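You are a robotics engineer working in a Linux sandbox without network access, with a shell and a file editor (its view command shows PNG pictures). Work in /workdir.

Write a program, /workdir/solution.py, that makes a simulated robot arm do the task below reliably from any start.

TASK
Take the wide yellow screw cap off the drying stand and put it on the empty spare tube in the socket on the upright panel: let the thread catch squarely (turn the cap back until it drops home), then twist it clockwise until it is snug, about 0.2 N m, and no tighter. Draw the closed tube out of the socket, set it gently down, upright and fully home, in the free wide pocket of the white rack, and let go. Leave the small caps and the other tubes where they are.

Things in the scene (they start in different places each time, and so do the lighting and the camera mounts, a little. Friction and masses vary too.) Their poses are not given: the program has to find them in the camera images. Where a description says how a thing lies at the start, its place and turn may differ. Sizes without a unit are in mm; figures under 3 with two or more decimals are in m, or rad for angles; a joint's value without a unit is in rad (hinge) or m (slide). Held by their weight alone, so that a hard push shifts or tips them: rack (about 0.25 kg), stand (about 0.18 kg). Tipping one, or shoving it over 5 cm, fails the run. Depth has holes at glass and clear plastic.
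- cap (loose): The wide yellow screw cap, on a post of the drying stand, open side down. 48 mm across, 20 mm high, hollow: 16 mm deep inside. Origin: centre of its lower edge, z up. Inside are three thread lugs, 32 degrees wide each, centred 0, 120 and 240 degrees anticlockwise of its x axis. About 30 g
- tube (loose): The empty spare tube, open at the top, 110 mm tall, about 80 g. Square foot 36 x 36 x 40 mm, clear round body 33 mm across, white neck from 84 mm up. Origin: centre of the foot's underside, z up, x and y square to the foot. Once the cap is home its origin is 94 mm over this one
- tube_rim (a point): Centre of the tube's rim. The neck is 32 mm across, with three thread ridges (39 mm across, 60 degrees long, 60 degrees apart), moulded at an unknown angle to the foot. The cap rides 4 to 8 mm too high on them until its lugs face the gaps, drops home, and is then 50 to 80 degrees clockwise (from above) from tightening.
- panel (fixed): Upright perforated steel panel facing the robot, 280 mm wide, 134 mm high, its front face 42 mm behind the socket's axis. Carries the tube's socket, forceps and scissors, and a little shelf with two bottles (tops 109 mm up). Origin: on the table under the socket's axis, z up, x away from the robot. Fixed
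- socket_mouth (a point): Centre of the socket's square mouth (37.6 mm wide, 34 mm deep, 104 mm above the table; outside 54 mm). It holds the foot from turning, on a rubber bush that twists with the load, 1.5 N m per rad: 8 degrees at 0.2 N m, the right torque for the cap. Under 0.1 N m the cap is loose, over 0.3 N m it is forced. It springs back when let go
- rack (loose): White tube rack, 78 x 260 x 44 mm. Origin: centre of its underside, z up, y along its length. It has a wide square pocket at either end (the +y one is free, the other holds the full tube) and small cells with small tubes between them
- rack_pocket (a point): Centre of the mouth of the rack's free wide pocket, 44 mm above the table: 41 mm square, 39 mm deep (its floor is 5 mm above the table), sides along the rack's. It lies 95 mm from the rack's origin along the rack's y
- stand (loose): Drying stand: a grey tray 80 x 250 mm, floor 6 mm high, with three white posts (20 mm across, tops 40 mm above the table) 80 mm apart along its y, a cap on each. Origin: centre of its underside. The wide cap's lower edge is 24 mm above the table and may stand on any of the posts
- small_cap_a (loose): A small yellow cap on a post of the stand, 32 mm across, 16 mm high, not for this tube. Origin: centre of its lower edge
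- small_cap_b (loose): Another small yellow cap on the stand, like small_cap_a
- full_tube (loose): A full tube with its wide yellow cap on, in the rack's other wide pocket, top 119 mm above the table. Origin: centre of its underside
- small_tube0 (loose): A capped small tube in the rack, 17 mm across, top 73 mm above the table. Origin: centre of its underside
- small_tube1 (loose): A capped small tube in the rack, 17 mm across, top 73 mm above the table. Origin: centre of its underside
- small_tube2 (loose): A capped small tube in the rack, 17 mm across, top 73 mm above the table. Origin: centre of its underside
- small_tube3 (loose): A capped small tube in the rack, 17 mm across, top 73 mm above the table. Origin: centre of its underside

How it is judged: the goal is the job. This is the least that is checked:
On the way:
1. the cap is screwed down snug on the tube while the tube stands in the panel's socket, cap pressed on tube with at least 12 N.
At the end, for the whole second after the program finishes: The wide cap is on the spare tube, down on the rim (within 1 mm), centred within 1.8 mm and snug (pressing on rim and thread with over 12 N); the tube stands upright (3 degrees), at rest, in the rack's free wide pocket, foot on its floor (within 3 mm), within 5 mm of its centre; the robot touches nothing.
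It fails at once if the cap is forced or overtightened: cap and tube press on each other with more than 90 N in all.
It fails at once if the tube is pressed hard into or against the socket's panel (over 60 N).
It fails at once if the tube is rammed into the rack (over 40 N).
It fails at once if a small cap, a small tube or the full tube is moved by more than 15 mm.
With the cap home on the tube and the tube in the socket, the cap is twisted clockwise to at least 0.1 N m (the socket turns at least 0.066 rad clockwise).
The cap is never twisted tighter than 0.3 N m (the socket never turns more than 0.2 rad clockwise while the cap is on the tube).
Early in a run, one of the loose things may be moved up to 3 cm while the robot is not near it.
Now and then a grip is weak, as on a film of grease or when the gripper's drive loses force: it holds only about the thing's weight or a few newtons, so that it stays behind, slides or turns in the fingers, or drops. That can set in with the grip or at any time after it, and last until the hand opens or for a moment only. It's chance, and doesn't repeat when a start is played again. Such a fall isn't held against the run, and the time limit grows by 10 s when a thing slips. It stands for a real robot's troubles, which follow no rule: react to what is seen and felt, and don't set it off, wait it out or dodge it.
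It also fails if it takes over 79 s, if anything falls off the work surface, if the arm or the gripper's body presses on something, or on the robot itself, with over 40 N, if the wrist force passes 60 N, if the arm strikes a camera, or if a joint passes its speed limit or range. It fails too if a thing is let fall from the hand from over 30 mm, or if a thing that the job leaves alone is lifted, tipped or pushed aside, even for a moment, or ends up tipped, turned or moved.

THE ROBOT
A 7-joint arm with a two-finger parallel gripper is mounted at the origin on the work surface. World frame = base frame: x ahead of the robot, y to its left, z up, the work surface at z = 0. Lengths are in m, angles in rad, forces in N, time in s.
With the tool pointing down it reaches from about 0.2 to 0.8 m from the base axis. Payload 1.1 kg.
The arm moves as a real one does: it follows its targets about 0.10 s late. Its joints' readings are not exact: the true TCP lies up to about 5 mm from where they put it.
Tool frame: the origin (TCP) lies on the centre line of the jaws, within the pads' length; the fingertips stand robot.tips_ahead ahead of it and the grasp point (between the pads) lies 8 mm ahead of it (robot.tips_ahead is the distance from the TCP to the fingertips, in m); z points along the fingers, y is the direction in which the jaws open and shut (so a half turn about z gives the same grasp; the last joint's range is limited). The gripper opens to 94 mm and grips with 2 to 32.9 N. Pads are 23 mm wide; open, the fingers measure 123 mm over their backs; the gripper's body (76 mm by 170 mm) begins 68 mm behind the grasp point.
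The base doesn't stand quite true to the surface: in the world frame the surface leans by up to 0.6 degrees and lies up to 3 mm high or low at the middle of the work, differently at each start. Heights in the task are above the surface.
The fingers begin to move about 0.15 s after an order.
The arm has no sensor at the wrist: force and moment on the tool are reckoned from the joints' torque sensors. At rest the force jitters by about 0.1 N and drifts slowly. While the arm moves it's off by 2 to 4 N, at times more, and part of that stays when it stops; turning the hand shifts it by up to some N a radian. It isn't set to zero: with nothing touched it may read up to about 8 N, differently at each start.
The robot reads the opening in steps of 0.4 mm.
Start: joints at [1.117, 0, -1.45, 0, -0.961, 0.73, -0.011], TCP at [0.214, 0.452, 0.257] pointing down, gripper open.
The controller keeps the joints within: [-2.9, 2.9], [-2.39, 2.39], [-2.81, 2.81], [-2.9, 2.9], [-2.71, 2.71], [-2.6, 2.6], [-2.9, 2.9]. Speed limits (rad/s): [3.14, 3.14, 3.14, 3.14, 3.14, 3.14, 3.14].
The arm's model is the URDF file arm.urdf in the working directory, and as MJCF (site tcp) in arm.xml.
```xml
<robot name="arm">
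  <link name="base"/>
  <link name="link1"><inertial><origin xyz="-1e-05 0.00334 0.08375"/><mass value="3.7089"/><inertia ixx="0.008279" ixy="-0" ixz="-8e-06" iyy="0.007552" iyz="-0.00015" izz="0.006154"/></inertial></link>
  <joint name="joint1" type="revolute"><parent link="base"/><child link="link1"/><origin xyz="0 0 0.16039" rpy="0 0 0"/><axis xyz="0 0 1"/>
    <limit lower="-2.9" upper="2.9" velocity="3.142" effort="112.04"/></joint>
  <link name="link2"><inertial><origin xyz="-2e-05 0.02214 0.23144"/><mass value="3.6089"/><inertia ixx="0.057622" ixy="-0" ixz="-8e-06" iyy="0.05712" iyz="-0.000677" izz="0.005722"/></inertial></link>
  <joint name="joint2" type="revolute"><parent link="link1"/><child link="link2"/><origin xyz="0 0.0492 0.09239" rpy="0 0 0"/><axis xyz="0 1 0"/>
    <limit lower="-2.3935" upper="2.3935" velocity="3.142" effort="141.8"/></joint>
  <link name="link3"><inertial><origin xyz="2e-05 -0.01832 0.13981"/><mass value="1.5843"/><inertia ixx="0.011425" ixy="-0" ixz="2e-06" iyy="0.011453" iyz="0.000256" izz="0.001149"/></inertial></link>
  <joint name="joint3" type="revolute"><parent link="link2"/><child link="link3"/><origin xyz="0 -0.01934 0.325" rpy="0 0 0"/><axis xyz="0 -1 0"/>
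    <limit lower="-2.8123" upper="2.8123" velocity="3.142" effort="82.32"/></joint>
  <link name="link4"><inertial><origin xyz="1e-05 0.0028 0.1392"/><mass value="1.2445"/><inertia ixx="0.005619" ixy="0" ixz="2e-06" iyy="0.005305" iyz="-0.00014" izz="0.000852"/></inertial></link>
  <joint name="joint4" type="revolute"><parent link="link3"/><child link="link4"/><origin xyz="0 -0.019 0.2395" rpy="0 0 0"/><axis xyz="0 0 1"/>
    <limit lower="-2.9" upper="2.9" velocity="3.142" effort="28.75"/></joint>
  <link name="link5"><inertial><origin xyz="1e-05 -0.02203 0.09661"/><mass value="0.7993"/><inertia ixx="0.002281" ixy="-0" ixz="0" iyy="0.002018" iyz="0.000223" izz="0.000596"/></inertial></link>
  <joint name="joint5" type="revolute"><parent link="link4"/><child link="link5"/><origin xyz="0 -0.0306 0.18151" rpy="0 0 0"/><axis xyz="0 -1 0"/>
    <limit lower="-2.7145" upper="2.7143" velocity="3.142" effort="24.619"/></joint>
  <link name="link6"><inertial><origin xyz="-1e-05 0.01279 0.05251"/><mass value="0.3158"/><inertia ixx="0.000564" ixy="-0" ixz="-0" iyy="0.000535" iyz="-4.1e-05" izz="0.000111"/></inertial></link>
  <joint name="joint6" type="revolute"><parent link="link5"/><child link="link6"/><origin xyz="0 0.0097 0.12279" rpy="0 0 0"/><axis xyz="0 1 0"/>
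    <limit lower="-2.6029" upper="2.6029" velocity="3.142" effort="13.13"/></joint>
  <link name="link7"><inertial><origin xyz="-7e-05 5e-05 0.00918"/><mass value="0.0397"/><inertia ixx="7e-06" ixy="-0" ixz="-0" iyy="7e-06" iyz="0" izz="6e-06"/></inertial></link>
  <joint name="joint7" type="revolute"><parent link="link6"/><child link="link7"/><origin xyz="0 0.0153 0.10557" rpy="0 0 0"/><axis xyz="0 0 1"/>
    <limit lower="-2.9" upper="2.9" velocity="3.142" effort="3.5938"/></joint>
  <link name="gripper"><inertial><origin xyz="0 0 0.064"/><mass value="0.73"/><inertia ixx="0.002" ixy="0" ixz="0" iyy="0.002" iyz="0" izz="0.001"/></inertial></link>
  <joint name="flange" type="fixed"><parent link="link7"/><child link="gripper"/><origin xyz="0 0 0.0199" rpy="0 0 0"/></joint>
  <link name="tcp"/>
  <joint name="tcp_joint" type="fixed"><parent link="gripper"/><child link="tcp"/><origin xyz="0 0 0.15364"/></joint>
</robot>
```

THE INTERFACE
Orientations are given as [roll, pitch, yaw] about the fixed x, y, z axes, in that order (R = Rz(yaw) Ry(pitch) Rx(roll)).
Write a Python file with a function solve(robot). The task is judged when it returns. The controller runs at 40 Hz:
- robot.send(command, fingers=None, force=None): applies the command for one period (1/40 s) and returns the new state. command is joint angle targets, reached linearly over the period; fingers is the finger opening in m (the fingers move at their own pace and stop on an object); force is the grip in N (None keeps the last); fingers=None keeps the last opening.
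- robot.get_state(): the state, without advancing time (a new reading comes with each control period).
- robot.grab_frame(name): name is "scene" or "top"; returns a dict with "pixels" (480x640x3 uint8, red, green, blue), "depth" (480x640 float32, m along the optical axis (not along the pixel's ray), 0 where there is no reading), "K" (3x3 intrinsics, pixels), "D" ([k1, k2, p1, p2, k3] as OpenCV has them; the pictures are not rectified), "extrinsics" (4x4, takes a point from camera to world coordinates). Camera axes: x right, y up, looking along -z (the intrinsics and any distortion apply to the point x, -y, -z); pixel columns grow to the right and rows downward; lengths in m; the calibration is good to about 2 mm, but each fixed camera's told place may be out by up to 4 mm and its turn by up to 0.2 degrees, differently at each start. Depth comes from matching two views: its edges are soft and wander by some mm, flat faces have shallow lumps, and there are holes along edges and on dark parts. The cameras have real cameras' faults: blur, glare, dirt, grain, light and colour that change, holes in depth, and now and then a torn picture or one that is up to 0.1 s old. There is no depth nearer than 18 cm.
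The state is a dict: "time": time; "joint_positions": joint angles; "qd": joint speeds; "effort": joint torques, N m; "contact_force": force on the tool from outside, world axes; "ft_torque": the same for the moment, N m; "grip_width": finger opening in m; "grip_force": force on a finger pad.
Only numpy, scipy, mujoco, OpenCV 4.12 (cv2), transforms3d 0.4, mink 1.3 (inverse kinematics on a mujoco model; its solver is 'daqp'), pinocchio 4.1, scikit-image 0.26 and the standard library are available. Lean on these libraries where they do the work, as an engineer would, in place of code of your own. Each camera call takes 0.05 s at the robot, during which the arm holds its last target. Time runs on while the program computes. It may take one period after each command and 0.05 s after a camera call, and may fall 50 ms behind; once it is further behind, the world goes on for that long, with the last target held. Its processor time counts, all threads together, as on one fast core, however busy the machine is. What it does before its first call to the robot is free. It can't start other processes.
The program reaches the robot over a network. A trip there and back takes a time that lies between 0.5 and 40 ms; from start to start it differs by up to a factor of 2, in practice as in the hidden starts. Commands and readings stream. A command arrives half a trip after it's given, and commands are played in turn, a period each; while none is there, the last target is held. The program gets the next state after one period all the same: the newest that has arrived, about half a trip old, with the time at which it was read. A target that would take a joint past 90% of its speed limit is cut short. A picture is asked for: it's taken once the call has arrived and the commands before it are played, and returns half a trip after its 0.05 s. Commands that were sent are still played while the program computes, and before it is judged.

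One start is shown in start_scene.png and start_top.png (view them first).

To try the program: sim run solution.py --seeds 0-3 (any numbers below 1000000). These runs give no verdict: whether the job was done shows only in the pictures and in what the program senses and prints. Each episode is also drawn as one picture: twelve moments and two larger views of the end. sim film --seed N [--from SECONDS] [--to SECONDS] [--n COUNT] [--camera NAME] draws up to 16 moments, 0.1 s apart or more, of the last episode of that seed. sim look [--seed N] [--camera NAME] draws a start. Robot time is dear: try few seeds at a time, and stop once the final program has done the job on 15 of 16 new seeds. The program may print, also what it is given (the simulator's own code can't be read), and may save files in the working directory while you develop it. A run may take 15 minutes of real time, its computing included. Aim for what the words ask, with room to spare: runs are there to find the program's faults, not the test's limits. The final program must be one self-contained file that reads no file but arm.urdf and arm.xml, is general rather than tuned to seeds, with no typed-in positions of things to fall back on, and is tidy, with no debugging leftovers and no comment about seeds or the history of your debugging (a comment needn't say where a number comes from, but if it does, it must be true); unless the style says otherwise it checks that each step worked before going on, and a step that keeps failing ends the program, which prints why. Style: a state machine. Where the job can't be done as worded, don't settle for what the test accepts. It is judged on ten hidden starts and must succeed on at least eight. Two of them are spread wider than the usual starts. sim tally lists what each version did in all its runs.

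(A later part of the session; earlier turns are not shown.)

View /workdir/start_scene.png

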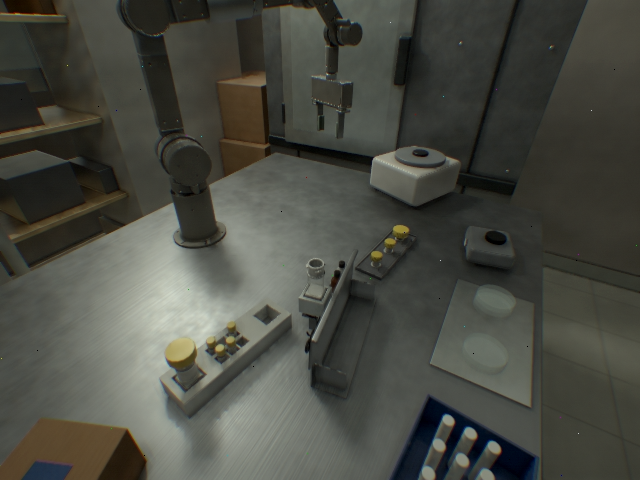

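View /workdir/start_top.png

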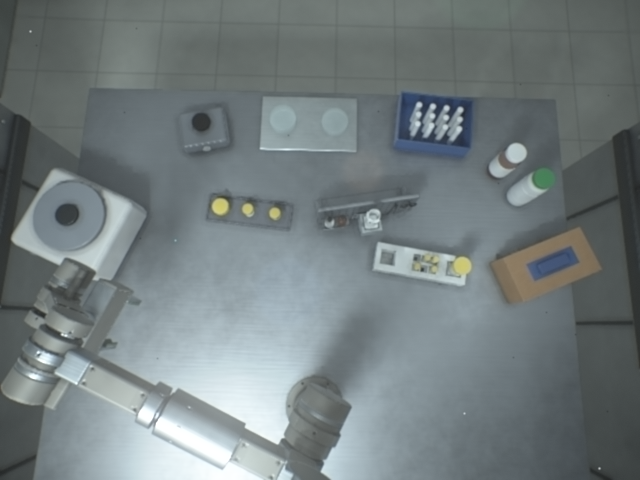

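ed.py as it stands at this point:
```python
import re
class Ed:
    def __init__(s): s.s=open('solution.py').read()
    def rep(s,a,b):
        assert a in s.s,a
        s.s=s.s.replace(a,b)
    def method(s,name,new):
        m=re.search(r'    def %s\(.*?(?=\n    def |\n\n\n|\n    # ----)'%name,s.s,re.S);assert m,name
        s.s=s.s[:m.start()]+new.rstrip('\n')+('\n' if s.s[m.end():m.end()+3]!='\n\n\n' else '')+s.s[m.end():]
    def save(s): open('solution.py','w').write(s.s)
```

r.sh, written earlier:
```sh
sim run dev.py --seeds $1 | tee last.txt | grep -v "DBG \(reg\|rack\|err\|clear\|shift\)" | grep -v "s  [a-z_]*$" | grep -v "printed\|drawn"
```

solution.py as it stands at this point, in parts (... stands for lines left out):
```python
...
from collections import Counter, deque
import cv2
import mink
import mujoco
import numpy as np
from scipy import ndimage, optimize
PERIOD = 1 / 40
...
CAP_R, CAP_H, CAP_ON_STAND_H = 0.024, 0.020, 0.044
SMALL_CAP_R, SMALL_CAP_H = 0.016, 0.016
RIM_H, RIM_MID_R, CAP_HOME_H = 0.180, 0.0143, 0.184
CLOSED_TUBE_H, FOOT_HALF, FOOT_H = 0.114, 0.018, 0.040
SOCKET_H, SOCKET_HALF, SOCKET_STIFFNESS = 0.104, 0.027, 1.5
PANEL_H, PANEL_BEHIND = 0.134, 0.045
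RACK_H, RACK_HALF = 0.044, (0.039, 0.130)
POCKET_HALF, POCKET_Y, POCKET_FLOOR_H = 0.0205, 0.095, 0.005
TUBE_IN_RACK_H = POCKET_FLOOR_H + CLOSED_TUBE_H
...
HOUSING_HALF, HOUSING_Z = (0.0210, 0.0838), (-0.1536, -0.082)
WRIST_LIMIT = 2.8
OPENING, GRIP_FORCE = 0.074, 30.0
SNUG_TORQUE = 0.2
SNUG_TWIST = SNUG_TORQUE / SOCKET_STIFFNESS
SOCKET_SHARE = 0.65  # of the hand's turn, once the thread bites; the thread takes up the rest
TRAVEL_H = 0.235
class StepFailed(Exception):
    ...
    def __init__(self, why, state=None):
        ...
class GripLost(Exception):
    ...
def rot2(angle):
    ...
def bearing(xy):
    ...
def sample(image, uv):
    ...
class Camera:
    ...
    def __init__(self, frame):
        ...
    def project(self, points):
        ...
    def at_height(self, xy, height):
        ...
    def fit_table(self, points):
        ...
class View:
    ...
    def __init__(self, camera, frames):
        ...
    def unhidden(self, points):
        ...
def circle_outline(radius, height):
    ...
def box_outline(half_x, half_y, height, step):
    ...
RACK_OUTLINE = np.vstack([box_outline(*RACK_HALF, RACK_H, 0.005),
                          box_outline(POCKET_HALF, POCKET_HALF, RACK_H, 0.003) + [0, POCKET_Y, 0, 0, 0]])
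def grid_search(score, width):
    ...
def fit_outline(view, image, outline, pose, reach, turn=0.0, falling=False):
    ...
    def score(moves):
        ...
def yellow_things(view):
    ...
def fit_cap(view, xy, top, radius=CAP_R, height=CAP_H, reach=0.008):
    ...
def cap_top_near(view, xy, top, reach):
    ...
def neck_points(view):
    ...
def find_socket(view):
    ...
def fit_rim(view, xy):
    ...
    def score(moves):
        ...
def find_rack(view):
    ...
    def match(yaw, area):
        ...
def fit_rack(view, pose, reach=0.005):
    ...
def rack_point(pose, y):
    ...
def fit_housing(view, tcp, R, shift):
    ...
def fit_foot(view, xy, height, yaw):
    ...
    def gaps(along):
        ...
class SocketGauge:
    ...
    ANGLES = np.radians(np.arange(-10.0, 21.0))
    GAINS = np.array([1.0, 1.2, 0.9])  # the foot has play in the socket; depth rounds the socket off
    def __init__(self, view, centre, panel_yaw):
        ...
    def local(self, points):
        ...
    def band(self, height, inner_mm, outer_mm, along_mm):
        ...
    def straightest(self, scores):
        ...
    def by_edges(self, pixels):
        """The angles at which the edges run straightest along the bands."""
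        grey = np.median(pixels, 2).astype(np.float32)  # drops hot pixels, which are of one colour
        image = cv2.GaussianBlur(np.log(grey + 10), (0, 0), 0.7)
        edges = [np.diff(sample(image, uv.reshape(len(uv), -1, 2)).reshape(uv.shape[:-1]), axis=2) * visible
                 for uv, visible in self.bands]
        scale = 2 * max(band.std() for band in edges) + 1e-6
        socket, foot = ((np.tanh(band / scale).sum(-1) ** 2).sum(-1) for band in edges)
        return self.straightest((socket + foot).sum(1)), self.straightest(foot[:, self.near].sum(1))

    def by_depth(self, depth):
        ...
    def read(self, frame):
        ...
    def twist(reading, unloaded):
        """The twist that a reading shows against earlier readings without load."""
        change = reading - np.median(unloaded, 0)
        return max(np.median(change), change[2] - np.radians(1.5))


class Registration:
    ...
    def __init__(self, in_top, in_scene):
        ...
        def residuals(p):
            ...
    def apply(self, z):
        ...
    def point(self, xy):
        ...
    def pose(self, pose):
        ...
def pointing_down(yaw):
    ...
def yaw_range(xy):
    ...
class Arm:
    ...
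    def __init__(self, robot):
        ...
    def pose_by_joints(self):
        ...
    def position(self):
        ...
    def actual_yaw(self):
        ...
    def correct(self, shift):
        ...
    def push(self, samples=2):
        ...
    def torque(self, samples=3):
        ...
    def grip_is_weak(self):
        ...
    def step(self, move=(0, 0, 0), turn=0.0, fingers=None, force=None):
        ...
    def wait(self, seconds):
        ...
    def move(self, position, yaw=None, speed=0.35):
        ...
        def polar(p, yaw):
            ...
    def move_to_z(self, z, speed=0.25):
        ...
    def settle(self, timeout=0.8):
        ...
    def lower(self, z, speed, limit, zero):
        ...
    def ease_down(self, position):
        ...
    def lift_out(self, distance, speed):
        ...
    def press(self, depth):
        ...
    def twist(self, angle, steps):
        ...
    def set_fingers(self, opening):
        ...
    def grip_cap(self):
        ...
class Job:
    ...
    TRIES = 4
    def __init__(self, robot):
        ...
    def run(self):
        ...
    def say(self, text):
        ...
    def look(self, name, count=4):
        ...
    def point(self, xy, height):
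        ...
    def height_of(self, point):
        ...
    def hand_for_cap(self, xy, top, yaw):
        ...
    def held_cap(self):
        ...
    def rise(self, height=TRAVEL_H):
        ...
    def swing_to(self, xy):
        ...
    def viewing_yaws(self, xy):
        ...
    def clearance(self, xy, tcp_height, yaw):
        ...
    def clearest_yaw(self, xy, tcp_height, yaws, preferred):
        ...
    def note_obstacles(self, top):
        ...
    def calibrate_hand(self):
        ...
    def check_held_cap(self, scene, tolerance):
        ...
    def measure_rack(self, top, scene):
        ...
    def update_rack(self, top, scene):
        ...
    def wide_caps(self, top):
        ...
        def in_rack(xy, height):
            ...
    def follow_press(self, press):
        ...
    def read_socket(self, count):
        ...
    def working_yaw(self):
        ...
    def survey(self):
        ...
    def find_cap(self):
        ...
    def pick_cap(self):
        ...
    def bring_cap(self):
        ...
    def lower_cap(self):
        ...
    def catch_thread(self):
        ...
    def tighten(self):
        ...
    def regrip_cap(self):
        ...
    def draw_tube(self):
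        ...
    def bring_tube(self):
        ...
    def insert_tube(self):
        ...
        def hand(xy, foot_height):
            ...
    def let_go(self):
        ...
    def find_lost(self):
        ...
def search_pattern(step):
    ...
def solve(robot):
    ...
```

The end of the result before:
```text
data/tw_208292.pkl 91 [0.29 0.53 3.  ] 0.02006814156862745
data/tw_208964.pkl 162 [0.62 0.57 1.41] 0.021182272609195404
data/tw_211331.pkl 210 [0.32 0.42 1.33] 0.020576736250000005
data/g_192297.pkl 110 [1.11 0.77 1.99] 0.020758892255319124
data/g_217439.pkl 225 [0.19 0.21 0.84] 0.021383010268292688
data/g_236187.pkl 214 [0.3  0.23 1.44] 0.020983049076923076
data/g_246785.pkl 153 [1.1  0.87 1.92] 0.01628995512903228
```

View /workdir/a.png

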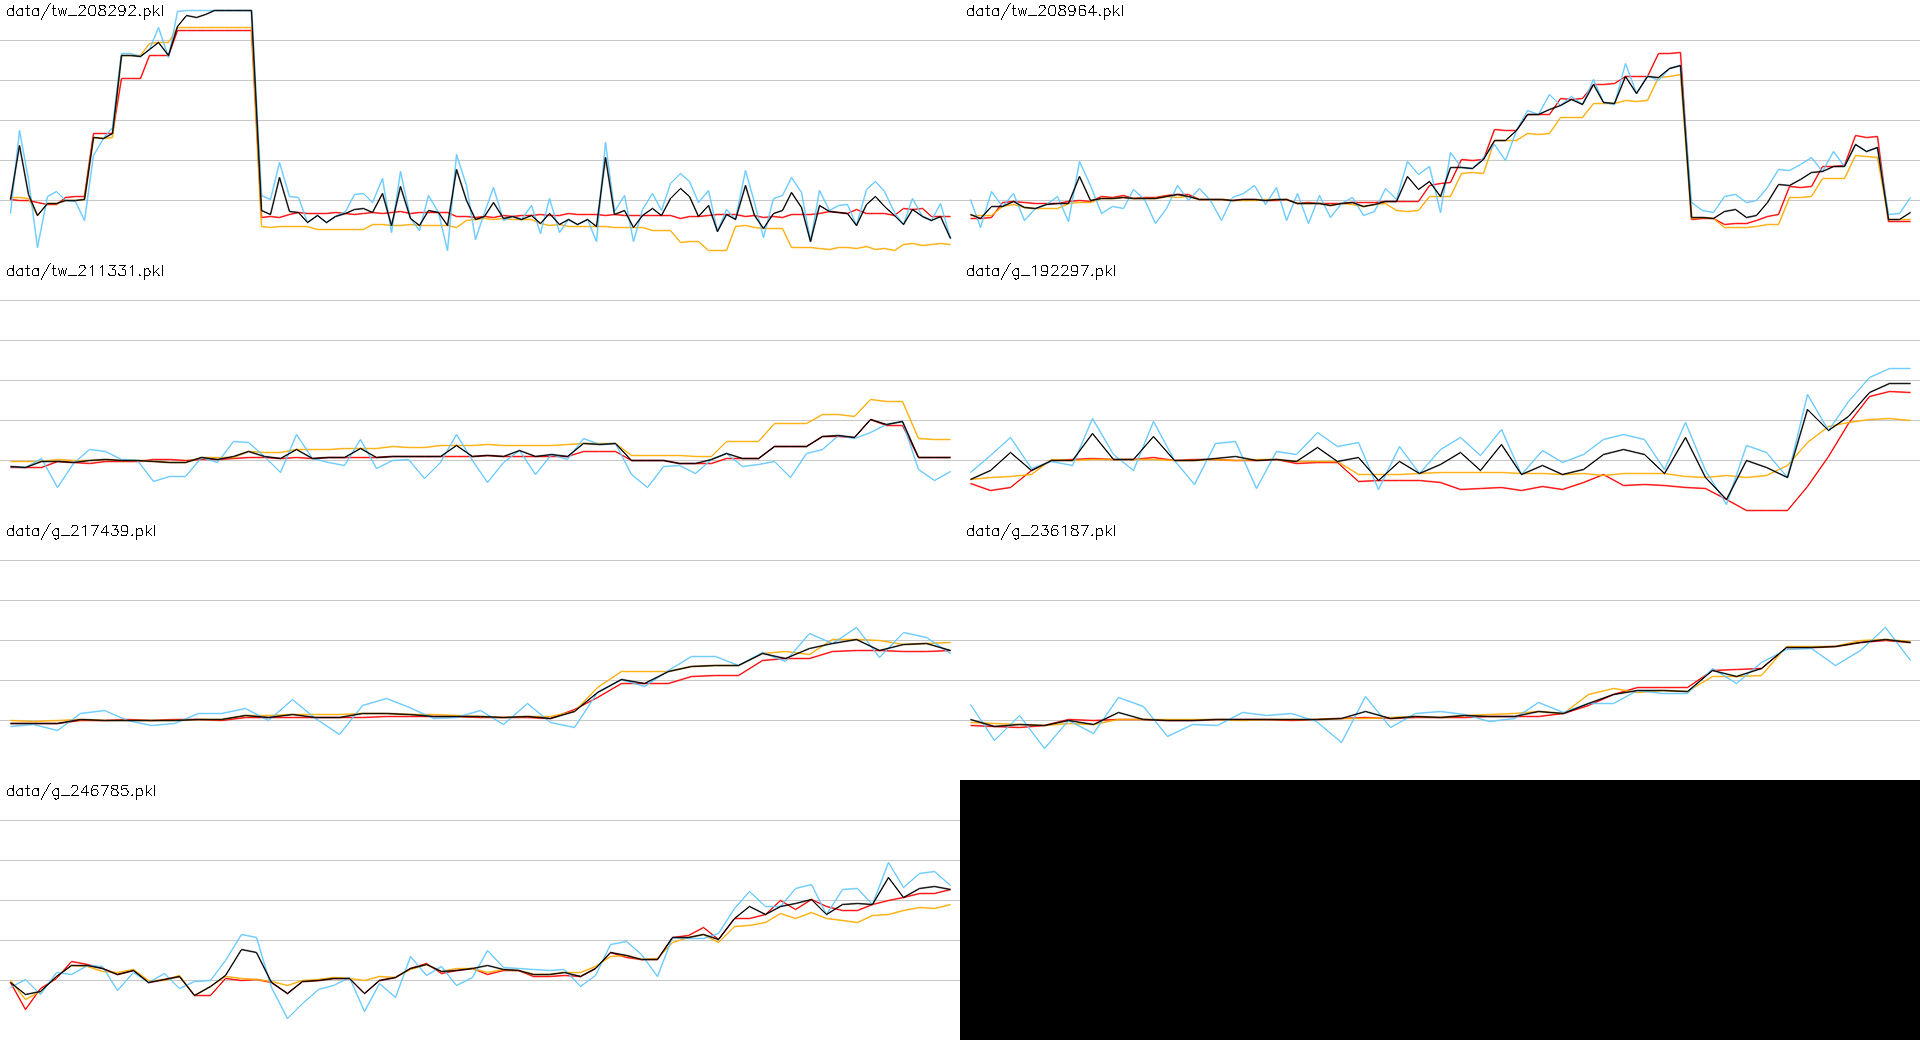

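```bash
cd /workdir; python - <<'E'
from ed import *
e=Ed()
e.rep("change[2] - np.radians(1.5))","change[2] - max(np.std(unloaded, 0)[2], np.radians(1.5)))")
e.rep("""        grey = np.median(pixels, 2).astype(np.float32)  # drops hot pixels, which are of one colour
        image = cv2.GaussianBlur(np.log(grey + 10), (0, 0), 0.7)""","""        r, g, b = cv2.split(pixels)
        grey = np.clip(g, np.minimum(r, b), np.maximum(r, b))  # the median channel ignores hot pixels
        image = cv2.GaussianBlur(np.log(grey + np.float32(10)), (0, 0), 0.7)""")
e.save()
E
rm keep data/shot_*; sh r.sh 6,7,9,10,11,12
```

```text
seed 6: ran (55.43 s, 0.3 s of it while the program computed)
  peaks (forces smoothed over 0.04 s; joint_speed as a share of its limit): {'wrist_N': 11.72, 'joint_speed': 0.52}
      5.5 s  DBG cap S-T [-0.3 -0.5] 1.00 43.0
     12.9 s  DBG held dz 0.2 dxy(tool) [-6.5 -1.9] 0.83
     12.9 s  the cap has moved 6 mm in the fingers
     15.7 s  DBG rest 3.1
     19.6 s  DBG home 0.8
     28.5 s  DBG -0.1 1.7 [5.4: [ 2.   1.4 -0.7]] 2.0 [10.6: [0.8 0.6 1.4]] 2.0 [15.8: [0.4 0.6 0.2]] -0.7 0.0 -0.9 -1.0 -0.9 0.7 -0.4 -0.4 0.6 0.1 0.8 0.6 1.3 1.3 0.8 1.2 0.8 -0.0 1.1 2.3 [72.3: [2.3 2.6 4.3]] [74.8: [4.1 4.3 5.6]] [77.3: [4.5 4.3 7.6]] [79.6: [4.6 4.5 8.4]] [80.5: [4.9 4.7 9.5]]
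     29.6 s  torque on the cap: 0.20 N m seen, 0.15 N m felt
     31.2 s  DBG cap on tube dz -1.7 dxy [-0.3 -1.6] 1.00
     33.4 s  draw_tube failed: the tube does not come with the hand
     35.8 s  DBG cap on tube dz -1.8 dxy [-1.3 -1.9] 1.00
     38.0 s  draw_tube failed: the tube does not come with the hand
     39.9 s  DBG cap on tube dz -0.9 dxy [-0.9 -2. ] 1.00
     45.8 s  DBG held dz -1.6 dxy(tool) [-0.3 -1.8] 0.88
    DBG foot across -2.0 along rgb 0.1 depth -1.9 1.0 241
     45.8 s  DBG offset [-1.6 -1.1]
     49.5 s  DBG foot 0.5
     49.5 s  DBG pre -0.05867803096772095
     51.1 s  DBG final dz 0.2 dxy [0.9 0.5] 1.00
    CHECK cap-pocket (top cam) [ 1.  -2.1] rack moved [-0.1  0.9  0.3]
    log 246785
    WEAK [(32.9, 9.3, 'draw_tube'), (37.5, 1.0, 'draw_tube')]
seed 7: ran (44.92 s, 0.32 s of it while the program computed)
  peaks (forces smoothed over 0.04 s; joint_speed as a share of its limit): {'wrist_N': 13.22, 'joint_speed': 0.42}
      6.4 s  DBG cap S-T [-0.  -0.4] 1.00 43.0
     13.0 s  DBG held dz -1.1 dxy(tool) [-0.7  0.6] 0.79
     15.6 s  DBG rest 4.9
     18.0 s  DBG home -0.8
     26.6 s  DBG 0.4 3.0 [5.4: [2.  1.3 2. ]] [7.9: [2.1 1.3 3.3]] [10.4: [2.2 1.4 1.7]] [12.9: [1.2 0.9 2.2]] 0.8 0.6 0.2 -0.0 -0.1 -0.2 1.9 [34.3: [ 0.2 -0.2 -0.6]] 3.2 [39.5: [-0.6 -0.1 -1.9]] 1.0 0.0 0.1 -0.3 0.5 0.1 -0.3 1.0 1.3 2.4 [69.0: [6.6 6.2 3.4]] [70.8: [6.3 5.8 2.9]] [72.1: [7.7 6.6 4.9]]
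     27.7 s  torque on the cap: 0.17 N m seen, 0.18 N m felt
     29.4 s  DBG cap on tube dz -1.2 dxy [ 1.5 -0.3] 0.92
     35.5 s  DBG held dz -2.6 dxy(tool) [-4.9 -3.4] 0.73
    DBG foot across 0.3 along rgb 6.3 depth -0.8 1.0 99
     35.5 s  DBG offset [0.2 0.1]
     39.1 s  DBG foot 1.4
     39.1 s  DBG pre -0.737194955348977
     40.7 s  DBG final dz -1.8 dxy [ 1.  -1.1] 1.00
    CHECK cap-pocket (top cam) [0.2 1.2] rack moved [ 0.3 -0.9 -0.1]
    log 192297
    WEAK []
seed 9: ran (43.85 s, 0.24 s of it while the program computed)
  peaks (forces smoothed over 0.04 s; joint_speed as a share of its limit): {'wrist_N': 10.76, 'joint_speed': 0.66}
      6.5 s  DBG cap S-T [-0.2  0.4] 1.00 44.9
     13.5 s  DBG held dz -0.3 dxy(tool) [0.7 0.7] 0.79
     15.9 s  DBG rest 7.4
     17.3 s  DBG home 0.4
     25.2 s  DBG 0.2 0.7 0.4 3.7 [10.8: [0.6 0.3 0.9]] 0.6 0.5 0.4 0.4 0.3 0.6 0.1 0.1 0.1 0.2 0.2 0.3 0.3 0.3 0.3 0.2 0.2 0.1 1.5 [64.6: [1.4 2.5 1.5]] [67.1: [2.7 3.5 2. ]] [69.6: [3.3 3.5 2.5]] [72.1: [4.6 5.2 4.1]] [74.6: [5.7 6.2 4.8]] [75.8: [6.3 6.9 6.4]]
     26.4 s  torque on the cap: 0.17 N m seen, 0.24 N m felt
     28.0 s  DBG cap on tube dz 0.8 dxy [-0.5 -1. ] 1.00
     34.1 s  DBG held dz 1.2 dxy(tool) [-0.5 -2. ] 0.67
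    DBG foot across -1.7 along rgb -2.5 depth -0.3 0.967479674796748 278
     34.1 s  DBG offset [-1.6 -0.8]
     37.9 s  DBG foot -0.3
     37.9 s  DBG pre 1.083980262279502
     39.5 s  DBG final dz 0.9 dxy [ 0.6 -0.7] 1.00
    CHECK cap-pocket (top cam) [1.4 1.5] rack moved [-0.3  0.2  0.2]
    log 217439
    WEAK []
seed 10: ran (45.9 s, 0.18 s of it while the program computed)
  peaks (forces smoothed over 0.04 s; joint_speed as a share of its limit): {'wrist_N': 13.41, 'joint_speed': 0.43}
      6.4 s  DBG cap S-T [ 0.2 -0.1] 1.00 43.8
     12.7 s  DBG held dz -0.2 dxy(tool) [-0.3 -0.9] 0.81
     15.3 s  DBG rest 5.9
     17.3 s  DBG home -0.3
     24.0 s  DBG 1.1 1.0 0.1 0.1 0.9 0.5 0.4 0.5 0.5 0.7 0.8 0.8 0.0 -0.1 -0.1 0.3 0.0 -0.4 -0.6 -0.2 -0.5 -0.1 0.8 2.1 [64.8: [2.4 2.2 1.5]] [67.3: [2.9 1.8 2.7]] [69.8: [4.5 3.1 2.8]] [72.3: [8.  7.1 5.9]] [73.7: [9.1 8.1 4.6]]
     25.1 s  torque on the cap: 0.21 N m seen, 0.10 N m felt
     25.1 s  tighten failed: the cap is not snug yet
     26.9 s  DBG cap on tube dz -0.7 dxy [ 0.8 -0.7] 1.00
     30.7 s  DBG 0.4 1.7 [5.4: [3.  2.3 1.9]] [7.9: [4.  3.1 3.4]] [10.4: [7.2 5.9 5.2]] [12.9: [9.7 8.5 6. ]]
     31.8 s  torque on the cap: 0.22 N m seen, 0.05 N m felt
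     31.8 s  tighten failed: the cap is not snug yet
     33.4 s  DBG cap on tube dz -0.7 dxy [ 0.3 -0.9] 1.00
     37.1 s  DBG 0.0 1.7 [5.4: [3.1 2.3 2.9]] [7.9: [4.  2.9 2.4]] [10.4: [7.5 6.4 3.3]] [12.1: [9.1 7.9 6.4]]
     38.2 s  torque on the cap: 0.21 N m seen, 0.07 N m felt
     38.2 s  tighten failed: the cap is not snug yet
     39.8 s  DBG cap on tube dz -0.6 dxy [ 0.6 -0.3] 1.00
     43.5 s  DBG 0.4 2.7 [5.4: [3.8 3.8 2.6]] [7.9: [4.  2.9 3.8]] [10.4: [7.3 6.3 4.4]] [11.6: [8.4 7.7 5.2]]
     44.6 s  torque on the cap: 0.20 N m seen, 0.02 N m felt
     44.6 s  tighten failed: the cap is not snug yet
     44.6 s  giving up: the cap is not snug yet
    log 245140
    WEAK []
seed 11: ran (42.77 s, 0.37 s of it while the program computed)
  peaks (forces smoothed over 0.04 s; joint_speed as a share of its limit): {'wrist_N': 9.42, 'joint_speed': 0.54}
      5.1 s  DBG cap S-T [1.  0.5] 0.83 43.2
     12.0 s  DBG held dz -1.0 dxy(tool) [-3.3 -1.7] 0.83
     12.0 s  the cap has moved 3 mm in the fingers
     14.3 s  DBG rest 8.1
     15.4 s  DBG home 1.2
     24.5 s  DBG 0.8 1.2 1.2 1.4 1.6 [13.5: [ 1.5  1.6 -0. ]] 1.3 1.1 1.2 1.1 0.8 0.6 0.6 1.9 [37.6: [ 1.   0.9 -0.6]] 1.2 1.6 [45.5: [1.3 1.3 0.2]] 1.4 1.5 [53.4: [1.  1.  1.2]] 0.2 -0.1 2.0 [64.0: [1.3 1.1 4.1]] [66.5: [1.9 1.6 3.8]] [69.0: [3.3 2.9 5.5]] [71.5: [4.3 4.  4.5]] [74.0: [5.3 4.7 7.4]] [76.1: [6.5 5.6 6.5]] [76.6: [7.  6.1 8.7]]
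     25.6 s  torque on the cap: 0.18 N m seen, 0.25 N m felt
     27.5 s  DBG cap on tube dz 0.3 dxy [ 0.  -1.4] 1.00
     33.2 s  DBG held dz 0.4 dxy(tool) [-0.6 -2. ] 0.62
    DBG foot across 0.2 along rgb -0.1 depth -0.6 0.959349593495935 228
     33.2 s  DBG offset [0.1 0.3]
     37.0 s  DBG foot -0.3
     37.0 s  DBG pre 0.26628649234770874
     38.6 s  DBG final dz 0.5 dxy [-1.3 -1.4] 1.00
    CHECK cap-pocket (top cam) [ 1.1 -0.9] rack moved [-0.7  0.2  0.2]
    log 202915
    WEAK []
seed 12: ran (48.03 s, 0.38 s of it while the program computed)
  peaks (forces smoothed over 0.04 s; joint_speed as a share of its limit): {'wrist_N': 12.34, 'joint_speed': 0.57}
      7.2 s  DBG cap S-T [ 0.1 -1. ] 0.85 43.4
     13.7 s  DBG held dz -0.3 dxy(tool) [ 1.1 -1.1] 0.77
     16.5 s  DBG rest 3.0
     20.6 s  DBG home 0.6
     29.2 s  DBG 1.3 2.0 [5.4: [0.5 0.2 1. ]] 1.6 [10.6: [0.1 0.2 1.6]] -0.0 0.2 0.0 0.3 -0.1 -0.7 -0.3 0.6 0.3 0.0 2.5 [42.8: [-0.4  0.3  1.2]] 0.1 1.0 0.6 0.6 2.0 [58.8: [-1.3  0.1 -0.9]] -0.1 0.7 1.8 [69.4: [3.6 2.4 2. ]] [71.9: [6.  5.1 2.3]] [74.4: [6.  5.3 2.4]] [76.5: [9.1 7.6 4.4]]
     30.3 s  torque on the cap: 0.20 N m seen, 0.21 N m felt
     31.9 s  DBG cap on tube dz -0.3 dxy [ 0.4 -0.9] 1.00
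     38.1 s  DBG held dz -0.9 dxy(tool) [ 0.  -1.5] 0.75
    DBG foot across 1.8 along rgb -2.9 depth -1.5 1.0 104
     38.1 s  DBG offset [1.5 1.9]
     41.9 s  DBG foot -0.5
     41.9 s  DBG pre -1.1779638528823937
     43.5 s  DBG final dz -0.9 dxy [-1.8 -6.9] 1.00
    CHECK cap-pocket (top cam) [ 36.2 185.8] rack moved [ -0.7  -2.3 180.2]
    log 212185
    WEAK []
6 run
```

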